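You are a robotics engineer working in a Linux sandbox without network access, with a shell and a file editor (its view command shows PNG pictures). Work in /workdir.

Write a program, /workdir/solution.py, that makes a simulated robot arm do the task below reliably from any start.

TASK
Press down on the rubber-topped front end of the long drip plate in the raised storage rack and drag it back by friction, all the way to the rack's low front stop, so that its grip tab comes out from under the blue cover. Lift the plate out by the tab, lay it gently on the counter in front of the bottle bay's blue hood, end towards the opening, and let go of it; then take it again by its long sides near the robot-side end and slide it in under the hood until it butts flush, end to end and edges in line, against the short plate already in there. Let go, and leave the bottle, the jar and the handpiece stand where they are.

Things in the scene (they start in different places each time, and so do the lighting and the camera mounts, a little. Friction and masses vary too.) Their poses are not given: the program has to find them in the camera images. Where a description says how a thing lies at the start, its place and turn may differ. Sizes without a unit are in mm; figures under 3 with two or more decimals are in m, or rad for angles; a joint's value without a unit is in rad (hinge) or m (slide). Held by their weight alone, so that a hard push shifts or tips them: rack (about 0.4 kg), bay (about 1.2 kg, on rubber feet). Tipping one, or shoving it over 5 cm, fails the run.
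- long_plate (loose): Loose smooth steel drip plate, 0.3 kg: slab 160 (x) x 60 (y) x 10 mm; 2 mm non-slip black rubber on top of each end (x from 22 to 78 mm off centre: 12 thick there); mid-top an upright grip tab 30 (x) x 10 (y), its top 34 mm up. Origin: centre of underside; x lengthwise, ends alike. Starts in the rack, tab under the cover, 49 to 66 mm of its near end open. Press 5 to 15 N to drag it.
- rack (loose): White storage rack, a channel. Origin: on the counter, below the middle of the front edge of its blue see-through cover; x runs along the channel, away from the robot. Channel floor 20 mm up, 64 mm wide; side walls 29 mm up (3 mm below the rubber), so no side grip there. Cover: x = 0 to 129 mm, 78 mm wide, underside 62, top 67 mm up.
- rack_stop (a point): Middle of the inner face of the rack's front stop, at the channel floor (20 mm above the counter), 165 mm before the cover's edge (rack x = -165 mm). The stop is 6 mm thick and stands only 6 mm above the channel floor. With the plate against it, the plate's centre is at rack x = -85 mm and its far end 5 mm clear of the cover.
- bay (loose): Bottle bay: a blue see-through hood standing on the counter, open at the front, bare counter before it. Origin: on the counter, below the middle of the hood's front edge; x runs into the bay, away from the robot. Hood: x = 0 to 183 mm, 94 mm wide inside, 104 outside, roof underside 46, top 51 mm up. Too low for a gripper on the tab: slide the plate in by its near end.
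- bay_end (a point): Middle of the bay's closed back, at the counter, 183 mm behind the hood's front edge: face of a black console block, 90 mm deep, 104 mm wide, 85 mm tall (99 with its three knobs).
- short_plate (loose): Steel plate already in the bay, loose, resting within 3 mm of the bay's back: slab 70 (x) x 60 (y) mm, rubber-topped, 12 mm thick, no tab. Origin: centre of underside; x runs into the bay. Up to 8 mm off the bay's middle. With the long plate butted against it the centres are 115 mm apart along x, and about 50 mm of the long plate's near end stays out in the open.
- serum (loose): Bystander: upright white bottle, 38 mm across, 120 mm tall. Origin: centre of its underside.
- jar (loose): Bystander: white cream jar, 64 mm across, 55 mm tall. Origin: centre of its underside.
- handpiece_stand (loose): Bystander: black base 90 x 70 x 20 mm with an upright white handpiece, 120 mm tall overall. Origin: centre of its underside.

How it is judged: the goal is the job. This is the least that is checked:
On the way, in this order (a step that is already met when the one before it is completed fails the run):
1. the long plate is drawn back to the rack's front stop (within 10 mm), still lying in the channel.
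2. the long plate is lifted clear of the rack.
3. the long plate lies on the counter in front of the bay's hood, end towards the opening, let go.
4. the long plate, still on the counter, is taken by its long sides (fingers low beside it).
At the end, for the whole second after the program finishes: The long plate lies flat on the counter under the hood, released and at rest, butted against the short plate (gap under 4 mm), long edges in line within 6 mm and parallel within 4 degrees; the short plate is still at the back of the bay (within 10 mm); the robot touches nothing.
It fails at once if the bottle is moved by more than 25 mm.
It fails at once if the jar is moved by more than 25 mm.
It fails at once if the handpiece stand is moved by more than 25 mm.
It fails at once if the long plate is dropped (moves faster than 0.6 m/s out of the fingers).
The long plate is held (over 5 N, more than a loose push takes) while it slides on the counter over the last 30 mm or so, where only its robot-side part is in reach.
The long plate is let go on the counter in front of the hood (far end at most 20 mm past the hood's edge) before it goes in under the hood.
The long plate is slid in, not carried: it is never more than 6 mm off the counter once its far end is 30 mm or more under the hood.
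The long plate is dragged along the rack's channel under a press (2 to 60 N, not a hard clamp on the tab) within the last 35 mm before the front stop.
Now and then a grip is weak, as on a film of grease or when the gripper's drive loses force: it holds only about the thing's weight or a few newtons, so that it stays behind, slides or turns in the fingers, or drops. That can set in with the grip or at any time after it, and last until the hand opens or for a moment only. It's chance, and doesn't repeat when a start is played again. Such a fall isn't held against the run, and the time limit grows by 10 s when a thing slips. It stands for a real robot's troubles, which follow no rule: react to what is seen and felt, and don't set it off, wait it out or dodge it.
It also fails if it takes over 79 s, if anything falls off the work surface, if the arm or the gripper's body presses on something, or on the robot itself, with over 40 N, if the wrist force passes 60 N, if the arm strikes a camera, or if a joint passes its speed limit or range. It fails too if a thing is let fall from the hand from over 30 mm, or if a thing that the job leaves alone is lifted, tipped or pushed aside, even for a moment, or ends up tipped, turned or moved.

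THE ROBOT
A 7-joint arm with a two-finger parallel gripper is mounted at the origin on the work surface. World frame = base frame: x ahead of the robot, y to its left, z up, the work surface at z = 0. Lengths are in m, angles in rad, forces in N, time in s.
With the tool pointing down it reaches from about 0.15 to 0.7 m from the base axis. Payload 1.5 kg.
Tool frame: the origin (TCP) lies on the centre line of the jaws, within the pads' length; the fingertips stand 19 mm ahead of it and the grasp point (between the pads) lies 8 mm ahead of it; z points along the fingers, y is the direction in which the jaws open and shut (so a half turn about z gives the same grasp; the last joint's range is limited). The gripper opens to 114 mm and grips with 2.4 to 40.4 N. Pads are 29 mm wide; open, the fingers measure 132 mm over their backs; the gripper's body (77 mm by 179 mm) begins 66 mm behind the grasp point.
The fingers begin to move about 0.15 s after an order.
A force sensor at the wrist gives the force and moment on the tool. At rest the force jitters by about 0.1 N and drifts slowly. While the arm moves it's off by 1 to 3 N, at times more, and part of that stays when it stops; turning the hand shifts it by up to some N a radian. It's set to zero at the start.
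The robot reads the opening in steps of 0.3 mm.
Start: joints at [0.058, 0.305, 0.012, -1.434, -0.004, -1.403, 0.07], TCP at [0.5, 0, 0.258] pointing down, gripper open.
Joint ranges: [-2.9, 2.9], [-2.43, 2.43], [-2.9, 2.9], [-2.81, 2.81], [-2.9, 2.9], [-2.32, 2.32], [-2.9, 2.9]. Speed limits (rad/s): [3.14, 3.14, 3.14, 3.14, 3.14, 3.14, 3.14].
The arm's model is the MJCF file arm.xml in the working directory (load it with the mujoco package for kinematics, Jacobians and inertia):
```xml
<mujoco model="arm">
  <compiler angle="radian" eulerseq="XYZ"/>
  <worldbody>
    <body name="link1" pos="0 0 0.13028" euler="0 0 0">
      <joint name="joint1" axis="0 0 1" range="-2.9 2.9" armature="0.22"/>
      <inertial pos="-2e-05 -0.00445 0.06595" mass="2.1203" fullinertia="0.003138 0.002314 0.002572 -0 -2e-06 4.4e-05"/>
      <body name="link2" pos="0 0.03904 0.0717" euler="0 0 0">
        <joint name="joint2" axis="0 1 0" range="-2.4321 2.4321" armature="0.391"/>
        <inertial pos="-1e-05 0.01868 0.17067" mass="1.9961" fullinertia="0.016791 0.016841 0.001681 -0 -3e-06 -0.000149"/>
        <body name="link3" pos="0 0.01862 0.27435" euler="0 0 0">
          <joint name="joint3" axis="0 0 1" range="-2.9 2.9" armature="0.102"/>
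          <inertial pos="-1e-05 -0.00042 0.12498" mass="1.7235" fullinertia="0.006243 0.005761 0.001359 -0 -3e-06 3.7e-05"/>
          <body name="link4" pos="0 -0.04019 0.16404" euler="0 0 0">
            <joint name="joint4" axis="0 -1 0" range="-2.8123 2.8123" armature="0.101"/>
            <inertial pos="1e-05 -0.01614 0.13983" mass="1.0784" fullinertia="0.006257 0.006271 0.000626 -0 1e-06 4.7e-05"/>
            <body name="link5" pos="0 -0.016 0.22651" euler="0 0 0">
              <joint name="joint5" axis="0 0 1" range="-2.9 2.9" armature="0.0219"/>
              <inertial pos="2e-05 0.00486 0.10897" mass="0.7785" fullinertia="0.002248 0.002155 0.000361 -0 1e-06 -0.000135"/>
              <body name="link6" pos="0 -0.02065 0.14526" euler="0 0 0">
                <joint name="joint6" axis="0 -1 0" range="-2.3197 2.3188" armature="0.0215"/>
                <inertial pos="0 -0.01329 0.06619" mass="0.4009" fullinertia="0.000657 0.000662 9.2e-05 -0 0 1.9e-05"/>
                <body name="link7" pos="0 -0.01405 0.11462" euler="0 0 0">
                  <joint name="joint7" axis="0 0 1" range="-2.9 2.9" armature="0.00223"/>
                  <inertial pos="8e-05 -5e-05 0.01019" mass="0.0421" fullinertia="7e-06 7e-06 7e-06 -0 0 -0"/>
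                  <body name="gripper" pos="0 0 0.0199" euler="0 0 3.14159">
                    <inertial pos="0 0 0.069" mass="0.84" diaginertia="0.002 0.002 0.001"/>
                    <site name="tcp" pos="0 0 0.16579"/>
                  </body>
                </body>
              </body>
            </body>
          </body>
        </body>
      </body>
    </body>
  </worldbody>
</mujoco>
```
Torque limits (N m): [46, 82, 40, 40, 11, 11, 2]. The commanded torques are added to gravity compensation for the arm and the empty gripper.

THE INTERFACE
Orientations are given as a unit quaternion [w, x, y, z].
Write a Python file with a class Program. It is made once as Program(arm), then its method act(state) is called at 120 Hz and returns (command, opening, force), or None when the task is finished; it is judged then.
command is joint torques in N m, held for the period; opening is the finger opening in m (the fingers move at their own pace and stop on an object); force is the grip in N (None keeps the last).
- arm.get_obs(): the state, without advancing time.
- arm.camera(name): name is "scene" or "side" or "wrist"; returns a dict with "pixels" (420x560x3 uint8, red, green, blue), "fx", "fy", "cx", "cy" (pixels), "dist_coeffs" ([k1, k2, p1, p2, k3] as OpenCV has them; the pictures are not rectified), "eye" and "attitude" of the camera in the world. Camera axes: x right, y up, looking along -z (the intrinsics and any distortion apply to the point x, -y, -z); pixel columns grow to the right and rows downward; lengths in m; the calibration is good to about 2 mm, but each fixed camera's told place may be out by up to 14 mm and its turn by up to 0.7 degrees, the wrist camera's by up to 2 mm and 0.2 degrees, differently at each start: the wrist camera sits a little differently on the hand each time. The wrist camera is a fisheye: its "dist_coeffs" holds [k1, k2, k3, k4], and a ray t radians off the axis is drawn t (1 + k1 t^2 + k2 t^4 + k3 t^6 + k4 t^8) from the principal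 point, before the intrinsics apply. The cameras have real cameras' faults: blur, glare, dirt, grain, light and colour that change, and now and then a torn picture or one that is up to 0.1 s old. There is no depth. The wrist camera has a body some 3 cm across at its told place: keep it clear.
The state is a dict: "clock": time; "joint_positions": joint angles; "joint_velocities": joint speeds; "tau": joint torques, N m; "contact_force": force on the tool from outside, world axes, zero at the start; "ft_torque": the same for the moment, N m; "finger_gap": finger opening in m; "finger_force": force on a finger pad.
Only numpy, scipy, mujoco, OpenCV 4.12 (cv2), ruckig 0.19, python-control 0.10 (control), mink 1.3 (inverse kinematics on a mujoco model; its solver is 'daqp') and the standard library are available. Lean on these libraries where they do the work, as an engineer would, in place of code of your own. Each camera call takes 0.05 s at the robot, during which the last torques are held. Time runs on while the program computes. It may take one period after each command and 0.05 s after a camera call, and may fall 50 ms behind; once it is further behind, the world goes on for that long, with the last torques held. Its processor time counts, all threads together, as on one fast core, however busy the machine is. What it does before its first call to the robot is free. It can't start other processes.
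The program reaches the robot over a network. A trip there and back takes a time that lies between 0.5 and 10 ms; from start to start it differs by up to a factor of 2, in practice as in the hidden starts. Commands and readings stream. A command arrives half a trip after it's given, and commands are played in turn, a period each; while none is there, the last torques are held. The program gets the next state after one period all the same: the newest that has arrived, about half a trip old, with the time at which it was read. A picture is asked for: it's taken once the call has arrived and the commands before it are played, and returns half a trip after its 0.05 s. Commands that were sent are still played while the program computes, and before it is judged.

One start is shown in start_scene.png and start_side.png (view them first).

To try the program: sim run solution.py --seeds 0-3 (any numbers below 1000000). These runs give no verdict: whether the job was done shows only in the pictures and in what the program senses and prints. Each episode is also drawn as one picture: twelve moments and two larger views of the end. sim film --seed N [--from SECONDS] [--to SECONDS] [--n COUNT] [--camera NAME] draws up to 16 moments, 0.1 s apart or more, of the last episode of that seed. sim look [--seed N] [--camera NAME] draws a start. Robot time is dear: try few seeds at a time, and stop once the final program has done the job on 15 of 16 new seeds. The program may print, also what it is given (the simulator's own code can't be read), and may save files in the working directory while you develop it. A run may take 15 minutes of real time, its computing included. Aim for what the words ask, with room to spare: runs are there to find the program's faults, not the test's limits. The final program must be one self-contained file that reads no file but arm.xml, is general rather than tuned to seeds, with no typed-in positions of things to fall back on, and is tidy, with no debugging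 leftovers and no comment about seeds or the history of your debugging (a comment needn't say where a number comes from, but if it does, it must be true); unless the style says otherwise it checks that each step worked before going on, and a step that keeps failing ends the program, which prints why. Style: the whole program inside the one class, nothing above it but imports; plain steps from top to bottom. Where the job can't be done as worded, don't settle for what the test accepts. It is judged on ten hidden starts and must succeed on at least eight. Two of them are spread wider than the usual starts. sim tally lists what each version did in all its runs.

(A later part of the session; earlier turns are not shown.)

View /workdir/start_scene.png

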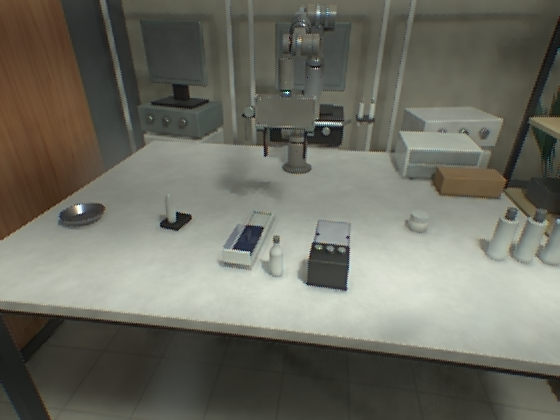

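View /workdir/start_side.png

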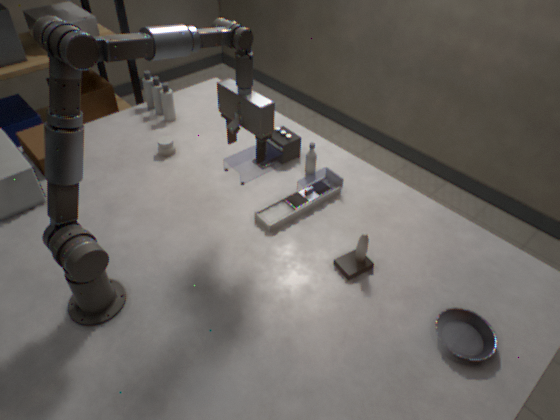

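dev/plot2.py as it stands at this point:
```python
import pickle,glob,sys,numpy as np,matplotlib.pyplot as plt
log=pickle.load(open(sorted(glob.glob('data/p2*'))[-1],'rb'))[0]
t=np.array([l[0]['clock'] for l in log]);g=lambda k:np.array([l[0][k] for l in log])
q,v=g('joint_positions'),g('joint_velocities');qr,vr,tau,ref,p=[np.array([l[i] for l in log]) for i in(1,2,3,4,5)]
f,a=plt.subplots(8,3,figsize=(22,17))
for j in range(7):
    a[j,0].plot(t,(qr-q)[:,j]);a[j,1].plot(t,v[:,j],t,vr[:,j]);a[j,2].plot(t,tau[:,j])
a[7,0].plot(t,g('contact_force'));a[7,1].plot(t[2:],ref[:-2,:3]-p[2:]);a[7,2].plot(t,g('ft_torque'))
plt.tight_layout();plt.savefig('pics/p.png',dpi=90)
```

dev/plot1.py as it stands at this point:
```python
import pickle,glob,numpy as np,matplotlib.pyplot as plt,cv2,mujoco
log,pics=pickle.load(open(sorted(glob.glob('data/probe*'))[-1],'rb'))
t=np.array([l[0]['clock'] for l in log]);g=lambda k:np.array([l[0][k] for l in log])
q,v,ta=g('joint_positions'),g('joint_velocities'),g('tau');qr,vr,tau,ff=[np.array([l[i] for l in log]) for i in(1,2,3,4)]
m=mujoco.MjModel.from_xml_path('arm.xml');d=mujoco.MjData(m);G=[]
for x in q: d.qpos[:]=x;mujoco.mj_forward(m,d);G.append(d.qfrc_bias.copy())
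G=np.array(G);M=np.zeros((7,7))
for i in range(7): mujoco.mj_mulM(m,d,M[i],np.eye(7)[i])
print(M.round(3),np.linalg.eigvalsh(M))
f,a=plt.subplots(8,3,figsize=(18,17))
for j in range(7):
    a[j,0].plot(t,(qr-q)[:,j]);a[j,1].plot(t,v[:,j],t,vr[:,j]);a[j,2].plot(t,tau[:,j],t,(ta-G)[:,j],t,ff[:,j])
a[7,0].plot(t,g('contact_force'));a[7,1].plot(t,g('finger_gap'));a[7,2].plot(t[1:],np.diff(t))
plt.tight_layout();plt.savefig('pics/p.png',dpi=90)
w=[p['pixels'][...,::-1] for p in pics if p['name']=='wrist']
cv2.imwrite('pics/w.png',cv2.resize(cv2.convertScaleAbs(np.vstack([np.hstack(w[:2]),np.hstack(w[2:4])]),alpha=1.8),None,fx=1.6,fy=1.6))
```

```bash
cd /workdir; cat > solution.py <<'EOF'
import cv2
import mujoco
import numpy as np
from scipy.ndimage import gaussian_filter1d
from scipy.optimize import least_squares
from scipy.spatial.transform import Rotation


class Program:
    """Drags the long plate out of the rack, lays it before the bay and slides it home.

    The steps are generators that yield once per control period. A thing's pose is
    [x, y, z, yaw, pitch, roll]. The hand always points down, so its place is
    [x, y, z, yaw], taken midway between the fingertips.
    """

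    TRIES = 4

    # Dimensions, m.
    HALF_PLATE = 0.080
    RUBBER_TOP = 0.012
    CHANNEL_FLOOR = 0.020
    AT_STOP = -0.085        # rack x of the plate's centre when it is against the stop
    BUTTED = 0.115          # between the centres of the two plates, end to end
    FINGERTIP = 0.019       # ahead of the TCP

    # Choices, m and N.
    TRAVEL_HEIGHT = 0.090
    SET_DOWN = -0.100       # bay x at which the plate's centre is laid down
    OPEN = 0.078
    TAB_GRIP = 35.0
    SIDE_GRIP = 30.0
    DRAG_PRESS = 9.0

    # Joint servo.
    DT = 1 / 120
    LAG = 0.017
    KP = np.array([300, 600, 160, 260, 30, 30, 4.0])
    KD = np.array([16, 28, 6, 8, 1.0, 1.0, 0.08])
    DRY = np.array([1.0, 3.9, 0.95, 1.85, 0.31, 0.26, 0.06])
    VISCOUS = np.array([1.3, 1.3, 0.9, 1.05, 0.82, 0.88, 0.16])
    SPEED_SCALE = np.array([0.985, 0.99, 0.98, 0.975, 0.915, 0.915, 0.84])

    # Picture layers: an outline's inside is either darker or bluer than its outside.
    DARK, BLUE = 0, 1

    def __init__(self, arm):
        cv2.setNumThreads(1)
        self.arm = arm
        self.model = mujoco.MjModel.from_xml_path("arm.xml")
        self.data = mujoco.MjData(self.model)

        self.plate_edges = np.vstack([self.outline(-78, -22, 28, 12, self.DARK),
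                                      self.outline(22, 78, 28, 12, self.DARK)])
        self.short_edges = self.outline(-34, 30, 29, 11, self.DARK, "nlr")
        self.cover_edges = self.outline(0, 129, 39, 67, self.BLUE, "nlr")
        self.hood_edges = self.outline(0, 175, 52, 51, self.BLUE, "nlr")

        self.state = arm.get_obs()
        self.q_ref = np.array(self.state["joint_positions"])
        self.v_ref, self.a_ref, self.integral, self.play = np.zeros((4, 7))
        self.hand = self.hand_place(self.q_ref)
        self.target = self.hand.copy()
        self.q_ref = self.solve_joints()
        self.force = np.zeros(3)    # smoothed wrist force
        self.press = 0.0            # downward force fed forward
        self.resting = False
        self.opening, self.grip = self.OPEN, self.SIDE_GRIP
        self.steps = self.job()

    def act(self, state):
        self.sense(state)
        try:
            next(self.steps)
        except StopIteration:
            return None
        except RuntimeError as reason:
            print(f"Giving up: {reason}.")
            return None
        return self.servo(), self.opening, self.grip

    # ------------------------------------------------------------------ the job

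    def job(self):
        yield from self.survey()
        yield from self.measure_bay()
        yield from self.drag_to_stop()
        yield from self.move_to_counter()
        yield from self.slide_home()

    def survey(self):
        """Finds the rack and the bay roughly, from where the arm starts."""
        stored = self.plate_edges + [0.022, 0, self.CHANNEL_FLOOR, 0, 0, 0]
        rack_edges = np.vstack([stored, self.cover_edges[::2]])
        bay_edges = np.vstack([self.hood_edges,
                               self.outline(0, 175, 52, 0, self.BLUE, "lr")[::2],
                               self.outline(113, 183, 30, 12, self.DARK, "n"),
                               self.outline(183, 273, 52, 85, self.DARK, "lr")])
        seen = np.full((2, 2), np.inf)
        for _ in range(2 * self.TRIES):
            shot = yield from self.photograph()
            below = np.r_[shot["eye"][:2], np.zeros(4)]
            self.rack, rack_score = self.search(shot, rack_edges, below, 0.45, 0.8, 0.004)
            self.bay, bay_score = self.search(shot, bay_edges, below, 0.45, 0.8, 0.004, self.rack)
            before, seen = seen, np.array([self.rack[:2], self.bay[:2]])
            if min(rack_score, bay_score) > 0.2 and np.abs(seen - before).max() < 0.015:
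                return
        raise RuntimeError("the rack and the bay could not be found")

    def measure_bay(self):
        """Measures the hood and the short plate from above."""
        yield from self.move(self.above(self.bay, 0.0))
        self.bay = yield from self.locate("the hood", self.hood_edges, self.bay, 0.030)
        guess = self.shifted(self.bay, 0.147)
        self.short = yield from self.locate("the short plate", self.short_edges, guess, 0.014)

    def measure_rack(self, view, plate_x):
        """Measures the rack and the plate in it. Returns the plate's distance from the stop."""
        self.opening = self.OPEN
        yield from self.move(self.above(self.rack, view))
        yield from self.set_fingers(self.OPEN)
        self.rack = yield from self.locate("the rack", self.cover_edges, self.rack, 0.024)
        guess = self.shifted(self.rack, plate_x, 0, self.CHANNEL_FLOOR)
        self.plate = yield from self.locate("the long plate", self.plate_edges, guess, 0.080)
        return self.seen_from(self.rack, self.plate)[0] - self.AT_STOP

    def drag_to_stop(self):
        """Presses on the near rubber with shut fingers and draws the plate back."""
        left = yield from self.measure_rack(-0.050, -0.030)
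        for _ in range(self.TRIES):
            spot = self.shifted(self.plate, -0.058, 0, self.RUBBER_TOP)
            self.opening = 0.0
            yield from self.move(self.above(spot, 0.0))
            yield from self.move(self.shifted(spot, 0, 0, 0.007))
            yield from self.set_fingers(0.0)
            unloaded = yield from self.touch_down(spot[2] - 0.006, 4.0)
            end = self.shifted(self.rack, self.AT_STOP - 0.058)
            yield from self.slide(end, self.DRAG_PRESS, unloaded, overrun=0.003)
            yield from self.rise()
            left = yield from self.measure_rack(-0.070, -0.030)
            print(f"Dragged: the plate is {1e3 * left:.1f} mm from the stop.")
            if left < 0.002:
                return
        raise RuntimeError("the plate does not come back to the rack's stop")

    def move_to_counter(self):
        """Takes the plate by its tab to the front of the bay, fetching it again if it slips."""
        for _ in range(self.TRIES):
            laid = (yield from self.lift_by_tab()) and (yield from self.carry_and_lay())
            yield from self.let_go()
            yield from self.find_plate()
            x, y, z, yaw = self.seen_from(self.on_line(self.SET_DOWN), self.plate)
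            if laid and max(abs(x), abs(y)) < 0.018 and z < 0.008 and abs(yaw) < 0.15:
                return
            print("The plate slipped on its way to the bay; taking it again.")
            x, y, z, _ = self.seen_from(self.rack, self.plate)
            if x > self.AT_STOP + 0.003 and abs(y) < 0.006 and z < self.CHANNEL_FLOOR + 0.010:
                yield from self.drag_to_stop()
        raise RuntimeError("the plate could not be brought to the front of the bay")

    def lift_by_tab(self):
        """Lifts the plate off its stop, then up and away from the cover. True if it came."""
        tab = self.shifted(self.plate, 0, 0, 0.024)[:4]
        tilt = np.abs(self.plate[4:]).max()
        self.opening = 0.032
        yield from self.move(self.above(tab, 0.0))
        yield from self.move(tab + [0, 0, 0.018, 0])
        yield from self.set_fingers(0.032)
        yield from self.move(tab + [0, 0, 0.015 * tilt - 0.009, 0], stop=self.bump(10.0))
        yield from self.set_fingers(0.0, self.TAB_GRIP)
        if not self.holds(0.010):
            return False
        yield from self.move(self.target + [0, 0, 0.010, 0], speed=0.03)
        back = self.shifted(self.target, -0.008)
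        yield from self.move(self.above(back, 0.0), via=back, stop=self.empty)
        return not self.empty()

    def carry_and_lay(self):
        """Lays the plate on the counter, in line with the short one. True if it stayed in hand."""
        goal = self.above(self.on_line(self.SET_DOWN), 0.0)
        via = (self.target + goal) / 2
        via[0] = min(self.target[0], goal[0]) - 0.020
        yield from self.move(goal, via=via, stop=self.empty)
        if not self.empty():
            yield from self.move(np.r_[goal[:2], 0.035, goal[3]], stop=self.empty)
        if not self.empty():
            yield from self.touch_down(0.004, 6.0)
        return not self.empty()

    def slide_home(self):
        """Takes the plate by its long sides and slides it against the short plate."""
        yield from self.measure_plate(self.plate)
        for _ in range(self.TRIES):
            butted = yield from self.push_in()
            yield from self.let_go()
            yield from self.move(self.above(self.target, 0.020))
            yield from self.measure_plate(self.shifted(self.target, 0.040))
            x, y, _, yaw = self.seen_from(self.on_line(), self.plate)
            print(f"Slid in: {-1e3 * x:.1f} mm to go, {1e3 * y:.1f} mm and "
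                  f"{np.degrees(yaw):.1f} deg off line, contact felt: {butted}.")
            if butted and x > -0.002 and abs(y) < 0.003 and abs(yaw) < 0.035:
                return
        raise RuntimeError("the plate does not butt flush against the short plate")

    def push_in(self):
        """One grip and slide. True if the plate met resistance while it was firmly held."""
        spot = self.shifted(self.plate, 0.018 - self.HALF_PLATE, 0, 0.0025)
        yield from self.move(self.above(spot, 0.0))
        yield from self.move(self.shifted(spot, 0, 0, 0.016))
        yield from self.move(spot, speed=0.05, stop=self.bump(10.0))
        unloaded = yield from self.wait(0.2)
        yield from self.set_fingers(0.0, self.SIDE_GRIP)
        if not self.holds(0.060):
            return False
        # The plate is measured in the hand before the hood and again before the last stretch.
        home = self.on_line()
        for goal, overrun in ((self.shifted(home, -0.050), 0.0), (home, 0.008)):
            yield from self.measure_plate(self.shifted(self.hand, self.HALF_PLATE - 0.018))
            x, y, _, yaw = self.seen_from(self.plate, self.hand)
            if abs(x + self.HALF_PLATE - 0.018) > 0.005:
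                return False
            end = self.shifted(goal, x, y)[:4] + [0, 0, 0, yaw]
            ahead, aside, _, _ = self.seen_from(end, self.hand)
            if abs(aside) > 0.003 or abs(end[3] - self.hand[3]) > 0.02:
                yield from self.slide(self.shifted(end, ahead), 2.0, unloaded)
            met = yield from self.slide(end, 2.0, unloaded, overrun, lambda: not self.holds(0.060))
            if met or not self.holds(0.060):
                break
        return met and self.holds(0.060)

    def measure_plate(self, guess):
        """Measures the long plate where it lies flat on the counter."""
        flat = np.r_[guess[:2], 0, guess[3], 0, 0]
        self.plate = yield from self.locate("the long plate", self.plate_edges, flat, 0.040)

    def find_plate(self):
        """Finds the long plate near the hand, however high and aslant it has come to lie."""
        for _ in range(self.TRIES):
            shot = yield from self.photograph()
            fits = []
            for height in (0.0, self.CHANNEL_FLOOR, 2 * self.CHANNEL_FLOOR):
                guess = np.r_[self.hand[:2], height, self.bay[3], 0, 0]
                rough, _ = self.search(shot, self.plate_edges, guess, 0.15, np.pi / 2, 0.003)
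                fits.append(self.fit(shot, self.plate_edges, rough, free=range(6)))
            self.plate, quality = max(fits, key=lambda fit: fit[1])
            if quality > 0.6 and np.abs(self.seen_from(self.hand, self.plate)[:2]).max() < 0.03:
                return
            yield from self.move(self.above(self.plate if quality > 0.4 else self.target, -0.010))
        raise RuntimeError("the long plate is lost")

    def on_line(self, x=None):
        """The long plate's pose in line with the short one: at bay x, or else butted against it."""
        short_x, short_y, _, _ = self.seen_from(self.bay, self.short)
        return self.shifted(self.bay, short_x - self.BUTTED if x is None else x, short_y)

    # ------------------------------------------------------------------ motions

    def wait(self, seconds):
        """Holds still. Returns the mean wrist force."""
        forces = []
        for _ in range(round(seconds / self.DT)):
            yield
            forces.append(self.state["contact_force"])
        return np.mean(forces, axis=0)

    def path(self, goal, speed, via=None):
        """Hand places, one per period, on a minimum-jerk run to goal that bends towards via."""
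        start, goal = self.target.copy(), goal[:4]
        via = (start + goal) / 2 if via is None else via[:4]
        length = np.linalg.norm((goal - start) * [1, 1, 1, 0.2])
        seconds = max(1.9 * length / speed, 2.8 * np.sqrt(length), 0.1)
        u = np.linspace(0, 1, round(seconds / self.DT))[:, None]
        s = u ** 3 * (10 - 15 * u + 6 * u ** 2)
        return (1 - s) ** 2 * start + 2 * s * (1 - s) * via + s ** 2 * goal

    def move(self, goal, speed=0.45, via=None, stop=lambda: False):
        """Moves the hand to goal; brakes on the way once stop() holds."""
        places = self.path(goal, speed, via)
        tick, rate = 0.0, 1.0
        while rate > 0 and tick < len(places) - 1:
            if rate < 1 or stop():
                rate -= 0.06
            tick += max(rate, 0)
            self.target = np.array([np.interp(tick, range(len(places)), c) for c in places.T])
            yield

    def touch_down(self, lowest, newtons):
        """Lowers the hand until it is pushed up by newtons. Returns the force before contact."""
        unloaded = yield from self.wait(0.2)
        while self.force[2] - unloaded[2] < newtons or self.hand[2] < self.target[2] + 0.0005:
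            if self.target[2] < lowest:
                raise RuntimeError("no surface was felt under the hand")
            self.target[2] -= 0.015 * self.DT
            yield
        return unloaded

    def slide(self, goal, press, unloaded, overrun=0.0, stop=lambda: False):
        """Moves level to goal while pressing down. With an overrun, creeps through the last
        stretch and up to that far beyond it. True if something stopped the hand."""
        def step(place):
            self.press += 0.1 * (press - self.press)
            excess = self.force[2] - unloaded[2] - self.press
            height = max(self.target[2] + 0.0007 * excess * self.DT, lowest)
            self.target = np.r_[place[:2], height, place[3]]
            return (unloaded - self.force) @ heading[:3]

        lowest = self.hand[2] - 0.003
        heading = np.r_[goal[:2] - self.target[:2], 0, 0]
        distance = np.linalg.norm(heading)
        heading /= max(distance, 1e-6)
        creep = min(0.008, distance) if overrun else 0.0
        for _ in range(40):
            step(self.target)
            yield
        drags = []
        for place in self.path(np.r_[goal[:2], self.target[2], goal[3]] - creep * heading, 0.09):
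            drags.append(step(place))
            if stop() or drags[-1] > 14.0:
                return not stop()
            yield
        friction = np.median(drags)
        for _ in range(round((creep + overrun) / (0.008 * self.DT))):
            drags.append(step(self.target + 0.008 * self.DT * heading))
            if stop() or min(drags[-6:]) > friction + 4.0:
                return not stop()
            yield
        return False

    def rise(self):
        """Takes the load off the hand and goes straight up."""
        self.press = 0.0
        yield from self.move(self.hand + [0, 0, 0.003, 0], speed=0.02)
        yield from self.move(self.above(self.target, 0.0))

    def let_go(self):
        self.press = 0.0
        yield from self.move(self.hand.copy(), speed=0.02)
        yield from self.set_fingers(min(self.state["finger_gap"] + 0.020, self.OPEN))
        yield from self.rise()
        yield from self.set_fingers(self.OPEN)

    def set_fingers(self, opening, grip=None):
        """Waits until the fingers reach opening or have stopped on something."""
        self.opening, self.grip = opening, grip or self.grip
        gaps = []
        while abs(self.state["finger_gap"] - opening) > 0.0015 and len(gaps) < 3 / self.DT:
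            gaps.append(self.state["finger_gap"])
            if len(gaps) > 45 and np.ptp(gaps[-20:]) < 0.0005:
                return
            yield

    def holds(self, width):
        firm = self.state["finger_force"] > 0.3 * self.grip
        return firm and abs(self.state["finger_gap"] - width) < 0.005

    def empty(self):
        return self.state["finger_gap"] < 0.006

    def bump(self, newtons):
        """A test for the wrist force having changed by newtons from now."""
        before = self.force.copy()
        return lambda: np.linalg.norm(self.force - before) > newtons

    # ------------------------------------------------------------------ vision

    @staticmethod
    def outline(near, far, half_width, height, layer, sides="nflr"):
        """Rows [x, y, z, inward x, inward y, layer] along the near, far, left and right sides
        of a level rectangle given in mm."""
        rows = []
        for side, x, inward in (("n", near, 1), ("f", far, -1)):
            across = np.linspace(3 - half_width, half_width - 3, half_width // 3)
            rows += [(x, y, height, inward, 0, layer) for y in across if side in sides]
        for side, y, inward in (("l", half_width, -1), ("r", -half_width, 1)):
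            along = np.linspace(near + 3, far - 3, (far - near) // 6)
            rows += [(x, y, height, 0, inward, layer) for x in along if side in sides]
        return np.array(rows) * [1e-3, 1e-3, 1e-3, 1, 1, 1]

    def photograph(self):
        """Takes a wrist picture. The arm rests on its own friction until the next command."""
        yield from self.wait(0.12)
        self.resting = True
        yield
        self.resting = False
        shot = self.arm.camera("wrist")
        rgb = shot["pixels"].astype(np.float32)
        counter = np.median(rgb[40:260:4, 80:480:4], axis=(0, 1))
        rgb = rgb / (counter + 1) + 0.25
        warm = (rgb[..., 0] + rgb[..., 1]) / 2
        blueness = cv2.GaussianBlur(np.log(rgb[..., 2] / warm), (0, 0), 0.8)
        shot["layers"] = np.dstack([-np.log(warm), 4 * blueness])
        shot["axes"] = Rotation.from_quat(np.roll(shot["attitude"], -1)).as_matrix() * [1, -1, -1]
        return shot

    @staticmethod
    def project(shot, points):
        """Pixels of world points in the fisheye picture."""
        ray = (points - shot["eye"]) @ shot["axes"]
        off_axis = np.hypot(ray[..., 0], ray[..., 1]) + 1e-9
        t = np.arctan2(off_axis, ray[..., 2])
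        scale = t * np.polyval([*shot["dist_coeffs"][::-1], 1], t * t) / off_axis
        return ray[..., :2] * scale[..., None] * [shot["fx"], shot["fy"]] + [shot["cx"], shot["cy"]]

    def sample(self, shot, points):
        pixels = self.project(shot, points).astype(np.float32)
        return cv2.remap(shot["layers"], pixels, None, cv2.INTER_LINEAR,
                         borderMode=cv2.BORDER_REPLICATE)

    def search(self, shot, edges, guess, reach, swing, cell, avoid=None):
        """Tries every level pose on a grid round guess, but for the strip along the pose avoid.
        Returns the pose whose edges meet the most contrast, and a score up to 1."""
        radius = np.hypot(edges[:, 0], edges[:, 1]).max()
        pad, size = int(radius / cell) + 2, 2 * int(reach / cell) + 1
        axis = (np.arange(size + 2 * pad) - size // 2 - pad) * cell
        grid = np.dstack(np.meshgrid(axis, axis, [0.0], indexing="ij")) + guess[:3]
        places = grid[pad:-pad, pad:-pad]
        barred = np.zeros((size, size), np.float32)
        if avoid is not None:
            aside = (places - avoid[:3]) @ self.rotation(avoid)[:, 1]
            barred[np.abs(aside) < 0.060] = -np.inf
        slopes = {}
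        for z in np.unique(edges[:, 2]):
            plan = cv2.GaussianBlur(self.sample(shot, grid + [0, 0, z]), (0, 0), 1.0)
            slopes[z] = np.gradient(8 * plan, axis=(0, 1))
        sides, side_of = np.unique(edges[:, 2:], axis=0, return_inverse=True)
        best, best_total = guess, -np.inf
        for yaw in guess[3] + np.linspace(-swing, swing, 2 * round(swing * radius / cell / 2) + 3):
            turn = self.rotation([0, 0, 0, yaw])[:2, :2]
            total = barred.copy()
            for side, (z, *inward, layer) in enumerate(sides):
                vote = sum(float(weight) * slope[..., int(layer)]
                           for weight, slope in zip(turn @ inward, slopes[z]))
                vote /= 1 + np.abs(vote)
                for i, j in np.rint(edges[side_of == side, :2] @ turn.T / cell).astype(int) + pad:
                    total += vote[i:i + size, j:j + size]
            peak = np.unravel_index(total.argmax(), total.shape)
            if total[peak] > best_total:
                best, best_total = np.r_[places[peak], yaw, 0, 0], total[peak]
        return best, best_total / len(edges)

    def fit(self, shot, edges, pose, free=(0, 1, 3)):
        """Pulls the free parts of pose onto the picture's edges.
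        Returns the pose and the share of the outline that lies on an edge."""
        def misses(values):
            pose[free] = values
            pixels = self.project(shot, edges[:, :3] @ self.rotation(pose).T + pose[:3])
            return ((pixels - found) * across).sum(axis=1) * clear

        pose, free, rows = pose.copy(), list(free), np.arange(len(edges))
        for reach in (0.007, 0.004, 0.003):
            turn = self.rotation(pose)
            inward = edges[:, 3:5] @ turn[:, :2].T
            offsets = np.arange(-reach, reach + 1e-6, 0.00025)
            lines = (edges[:, :3] @ turn.T + pose[:3])[:, None] + offsets[:, None] * inward[:, None]
            profiles = self.sample(shot, lines)[rows, :, edges[:, 5].astype(int)]
            slope = gaussian_filter1d(profiles, 2.5, axis=1, order=1, mode="nearest")
            steepest = lines[rows, slope.argmax(axis=1)]
            clear = slope.max(axis=1) > 0.008
            found = self.project(shot, steepest)
            along = self.project(shot, steepest + 0.001 * np.cross(turn[:, 2], inward)) - found
            across = along[:, ::-1] * [1, -1] / np.linalg.norm(along, axis=1, keepdims=True)
            result = least_squares(misses, pose[free], loss="cauchy", x_scale="jac", max_nfev=12)
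            pose[free] = result.x
        return pose, np.mean(clear & (np.abs(result.fun) < 2.0))

    def locate(self, name, edges, guess, reach):
        """The pose of a level thing near guess, once two pictures agree on it."""
        poses = []
        for _ in range(2 * self.TRIES):
            shot = yield from self.photograph()
            rough, _ = self.search(shot, edges, guess, reach, 0.2, 0.002)
            pose, quality = self.fit(shot, edges, rough)
            if quality < 0.5:
                continue
            for other in poses:
                if np.all(np.abs(self.seen_from(other, pose)) < [0.0015, 0.0015, 1, 0.02]):
                    return (pose + other) / 2
            poses.append(pose)
        raise RuntimeError(f"{name} could not be made out")

    # ------------------------------------------------------------------ frames

    @staticmethod
    def rotation(pose):
        return Rotation.from_euler("ZYX", np.r_[pose[3:], 0, 0][:3]).as_matrix()

    def shifted(self, pose, x, y=0.0, z=0.0):
        """The pose moved along its own axes."""
        return np.r_[pose[:3] + self.rotation(pose) @ [x, y, z], pose[3:]]

    def above(self, pose, x):
        """The hand's place at travel height over the point x along pose."""
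        return np.r_[self.shifted(pose, x)[:2], self.TRAVEL_HEIGHT, pose[3]]

    def seen_from(self, frame, pose):
        """[x, y, z, yaw] of pose in frame."""
        return np.r_[(pose[:3] - frame[:3]) @ self.rotation(frame), pose[3] - frame[3]]

    # ------------------------------------------------------------------ the arm

    def kinematics(self, q):
        """The fingertips' position, the tool's rotation and their Jacobian."""
        self.data.qpos[:] = q
        mujoco.mj_fwdPosition(self.model, self.data)
        turn = self.data.site("tcp").xmat.reshape(3, 3).copy()
        tip = self.data.site("tcp").xpos + self.FINGERTIP * turn[:, 2]
        jac = np.zeros((6, 7))
        mujoco.mj_jac(self.model, self.data, jac[:3], jac[3:], tip, self.model.body("gripper").id)
        return tip, turn, jac

    def hand_place(self, q):
        tip, turn, _ = self.kinematics(q)
        return np.r_[tip, np.arctan2(turn[1, 0], turn[0, 0])]

    def solve_joints(self):
        """Joint angles for the target. Joint 3 stays put, which takes up the arm's redundancy."""
        wanted = Rotation.from_euler("xz", [np.pi, self.target[3]]).as_matrix()
        q, moving = self.q_ref.copy(), [0, 1, 3, 4, 5, 6]
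        for _ in range(2):
            tip, turn, jac = self.kinematics(q)
            error = np.r_[self.target[:3] - tip, Rotation.from_matrix(wanted @ turn.T).as_rotvec()]
            q[moving] += np.linalg.solve(jac[:, moving], error)
        return q

    def sense(self, state):
        """Takes in a state. Angles are read at the links and speeds at the motors, so their
        mismatch tells how far each link has lately moved within its gear's play."""
        dt = state["clock"] - self.state["clock"]
        turned = np.subtract(state["joint_positions"], self.state["joint_positions"])
        speeds = np.add(state["joint_velocities"], self.state["joint_velocities"]) / 2
        self.play = self.play * np.exp(-dt / 0.5) + turned - dt * speeds / self.SPEED_SCALE
        self.play = np.clip(self.play, -0.004, 0.004)
        self.state = state
        self.hand = self.hand_place(state["joint_positions"])
        self.force += 0.2 * (state["contact_force"] - self.force)

    def servo(self):
        """PID on the motor side of the play, with inertia, friction and the press fed forward."""
        q_ref = self.solve_joints()
        v_ref = (q_ref - self.q_ref) / self.DT
        self.a_ref += 0.4 * ((v_ref - self.v_ref) / self.DT - self.a_ref)
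        self.q_ref, self.v_ref = q_ref, v_ref
        if self.resting:
            return np.zeros(7)
        error = q_ref - self.LAG * v_ref - self.state["joint_positions"] + self.play
        v_error = v_ref - self.LAG * self.a_ref - self.state["joint_velocities"] / self.SPEED_SCALE
        if self.press:
            self.integral *= 0.97
        else:
            self.integral += 2 * self.KP * error * self.DT
        self.integral = np.clip(self.integral, -0.5 * self.DRY, 0.5 * self.DRY)
        _, _, jac = self.kinematics(q_ref)
        inertia = np.zeros(7)
        mujoco.mj_mulM(self.model, self.data, inertia, self.a_ref)
        friction = self.VISCOUS * v_ref + 0.9 * self.DRY * np.tanh((v_ref + 4 * error) / 0.008)
        feedback = self.KP * error + self.KD * v_error + self.integral
        return inertia + friction + feedback - self.press * jac[2]
EOF
cat > dev/tail.py <<'EOF'

import pickle, time
Base = Program
class Program(Base):
    def __init__(s, arm):
        s.log=[]; s.shots=[]; s.fits=[]; s.name='data/r_%d.pkl'%(time.time()*1000%1e9); print(s.name)
        super().__init__(arm)
    def photograph(s):
        shot = yield from super().photograph()
        s.shots.append({k:v for k,v in shot.items() if k!='layers'}|{'t':s.state['clock']}); return shot
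    def search(s,*a):
        r=super().search(*a)
        if a[3]>.3: print('survey',np.round(r[0][[0,1,3]],3),round(float(r[1]),2))
        return r
    def fit(s,shot,edges,pose,**k):
        r=super().fit(shot,edges,pose,**k); s.fits.append((len(s.shots)-1,edges,pose,*r,bool(k))); return r
    def act(s,st):
        r=super().act(st); g=s.steps; n=[]
        while g is not None: n.append(g.__name__); g=g.gi_yieldfrom
        s.log.append((st,s.target.copy(),s.hand,s.force.copy(),'/'.join(n[1:]),s.q_ref,None if r is None else r[0]))
        if r is None: pickle.dump((s.log,s.shots,s.fits),open(s.name,'wb'))
        return r
EOF
cat > dev/run.sh <<'EOF'
cat solution.py dev/tail.py $2 > dev/logged.py; sim run dev/logged.py --seeds $1
EOF
cat > dev/show.py <<'EOF'
import pickle,glob,sys,os,numpy as np,matplotlib.pyplot as plt,cv2
sys.path.insert(0,'.');from solution import Program as P
f=sys.argv[1] if len(sys.argv)>1 and sys.argv[1]!='-' else max(glob.glob('data/r_*'),key=os.path.getmtime)
log,shots,fits=pickle.load(open(f,'rb'))
if len(sys.argv)>2: log=[l for l in log if float(sys.argv[2])<l[0]['clock']<float(sys.argv[3])]
t=np.array([l[0]['clock'] for l in log]);g=lambda k:np.array([l[0][k] for l in log]);T,H,F=[np.array([l[i] for l in log]) for i in(1,2,3)]
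fig,a=plt.subplots(5,1,figsize=(22,14),sharex=True)
a[0].plot(t,H[:,2]);a[0].set_ylim(0,.12);a[0].twinx().plot(t,H[:,0],'r');a[1].plot(t[2:],1e3*(H[2:]-T[:-2])[:,:3]);a[1].set_ylim(-6,6);a[2].plot(t,F);a[3].plot(t,g('finger_gap')*1e3,t,g('finger_force'));a[4].plot(t[2:],np.degrees(H[2:]-T[:-2])[:,3])
for i in range(1,len(log)):
    if log[i][4]!=log[i-1][4] and 'photo' not in log[i][4]: a[4].text(t[i],-.5,log[i][4][-28:],rotation=90,fontsize=9)
for x in a:x.grid()
plt.tight_layout();plt.savefig('pics/p.png',dpi=90)
np.set_printoptions(precision=4,suppress=True,linewidth=200);w=[];last=None
for i,e,p0,p,q,k in fits:
    s=shots[i];print(i,round(s['t'],1),len(e),p,round(q,2))
    if last is not None and np.abs(last-p).max()<.01: continue
    last=p
    im=cv2.resize(cv2.convertScaleAbs(s['pixels'][...,::-1],alpha=200/np.percentile(s['pixels'],85)),None,fx=2,fy=2,interpolation=cv2.INTER_CUBIC)
    for u in P.project(s,e[:,:3]@P.rotation(p).T+p[:3]): cv2.circle(im,tuple(np.rint(u*2+.5).astype(int)),1,(0,255,0),-1)
    im=im[:620,380:740].copy();cv2.putText(im,'%.1f q%.2f'%(s['t'],q),(5,20),0,.7,(0,0,255),2);w.append(im)
w=w[-18:];w+=[w[0]*0]*(-len(w)%6)
cv2.imwrite('pics/w.png',np.vstack([np.hstack(w[i:i+6]) for i in range(0,len(w),6)]))
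EOF
sh dev/run.sh 10; python dev/show.py
```

View /workdir/pics/p.png

View /workdir/pics/w.png

```text
seed 10: ran (72.44 s, 0.99 s of it while the program computed)
  peaks (forces smoothed over 0.04 s; joint_speed as a share of its limit): {'wrist_N': 11.99, 'joint_speed': 0.41}
  printed:
    data/r_188383862.pkl
    survey [ 0.562  0.243 -0.171] 0.47
    survey [ 0.538 -0.273  0.143] 0.38
    survey [ 0.563  0.242 -0.171] 0.47
    survey [ 0.539 -0.274  0.143] 0.39
    Dragged: the plate is 0.6 mm from the stop.
    Slid in: -0.8 mm to go, -0.1 mm and 0.0 deg off line, contact felt: False.
    Slid in: -0.7 mm to go, -1.7 mm and -0.0 deg off line, contact felt: False.
    Slid in: -0.7 mm to go, -1.5 mm and -0.4 deg off line, contact felt: False.
    Slid in: -0.8 mm to go, -1.6 mm and -0.4 deg off line, contact felt: False.
    Giving up: the plate does not butt flush against the short plate.
seed 10 drawn, picture: /workdir/pics/film_5_10.png
1 run
2 2.6 75 [ 0.5375 -0.2742  0.      0.1385  0.      0.    ] 1.0
3 2.8 75 [ 0.5375 -0.2742  0.      0.1383  0.      0.    ] 1.0
4 2.9 29 [ 0.6831 -0.2502  0.      0.1308  0.      0.    ] 0.97
5 3.1 29 [ 0.6832 -0.2502  0.      0.1293  0.      0.    ] 0.93
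6 5.5 55 [ 0.5574  0.2435  0.     -0.1407  0.      0.    ] 1.0
7 5.7 55 [ 0.5573  0.2434  0.     -0.1396  0.      0.    ] 1.0
8 5.9 72 [ 0.5876  0.2384  0.02   -0.1487  0.      0.    ] 0.99
9 6.1 72 [ 0.5876  0.2385  0.02   -0.1484  0.      0.    ] 0.97
10 14.3 55 [ 0.5573  0.2434  0.     -0.1403  0.      0.    ] 1.0
11 14.5 55 [ 0.5572  0.2434  0.     -0.1404  0.      0.    ] 1.0
12 14.7 72 [ 0.4734  0.2539  0.02   -0.1396  0.      0.    ] 0.99
13 14.9 72 [ 0.4735  0.254   0.02   -0.1393  0.      0.    ] 0.99
14 25.2 72 [ 0.4365 -0.2824 -0.0048  0.1469  0.0441 -0.0327] 1.0
14 25.2 72 [ 0.4366 -0.2825 -0.0045  0.1471  0.0419 -0.0422] 1.0
14 25.2 72 [ 0.4432 -0.2831  0.0102  0.1089 -0.2071  0.0515] 0.82
15 25.4 72 [ 0.4381 -0.2818  0.      0.1508  0.      0.    ] 0.99
16 25.6 72 [ 0.438  -0.2818  0.      0.1505  0.      0.    ] 1.0
17 28.6 72 [ 0.4379 -0.2805  0.      0.1377  0.      0.    ] 0.78
18 28.8 72 [ 0.4378 -0.2805  0.      0.137   0.      0.    ] 0.78
19 31.5 72 [ 0.5187 -0.2758  0.      0.1291  0.      0.    ] 0.76
20 31.7 72 [ 0.5187 -0.2759  0.      0.1293  0.      0.    ] 0.76
21 37.8 72 [ 0.5701 -0.2663  0.      0.1325  0.      0.    ] 1.0
22 38.0 72 [ 0.5701 -0.2658  0.      0.1456  0.      0.    ] 0.99
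23 40.7 72 [ 0.5698 -0.2645  0.      0.1362  0.      0.    ] 0.76
24 40.9 72 [ 0.5698 -0.2645  0.      0.1354  0.      0.    ] 0.75
25 42.4 72 [ 0.5218 -0.2741  0.      0.1386  0.      0.    ] 0.82
26 42.6 72 [ 0.5218 -0.2741  0.      0.1388  0.      0.    ] 0.81
27 48.7 72 [ 0.5702 -0.2678  0.      0.1404  0.      0.    ] 1.0
28 48.9 72 [ 0.5702 -0.2675  0.      0.1349  0.      0.    ] 1.0
29 51.5 72 [ 0.5702 -0.2659  0.      0.1342  0.      0.    ] 0.76
30 51.7 72 [ 0.5702 -0.2659  0.      0.1348  0.      0.    ] 0.76
31 53.3 72 [ 0.5223 -0.274   0.      0.1399  0.      0.    ] 0.78
32 53.5 72 [ 0.5223 -0.274   0.      0.1396  0.      0.    ] 0.79
33 59.6 72 [ 0.5702 -0.2675  0.      0.1329  0.      0.    ] 1.0
34 59.8 72 [ 0.5703 -0.2675  0.      0.1298  0.      0.    ] 0.99
35 62.4 72 [ 0.5699 -0.2661  0.      0.1366  0.      0.    ] 0.83
36 62.6 72 [ 0.5699 -0.2661  0.      0.1371  0.      0.    ] 0.83
37 64.2 72 [ 0.5218 -0.2732  0.      0.1327  0.      0.    ] 0.78
38 64.4 72 [ 0.5218 -0.2733  0.      0.1331  0.      0.    ] 0.76
39 70.5 72 [ 0.5703 -0.2674  0.      0.133   0.      0.    ] 0.99
40 70.7 72 [ 0.5703 -0.2676  0.      0.1294  0.      0.    ] 1.0
```

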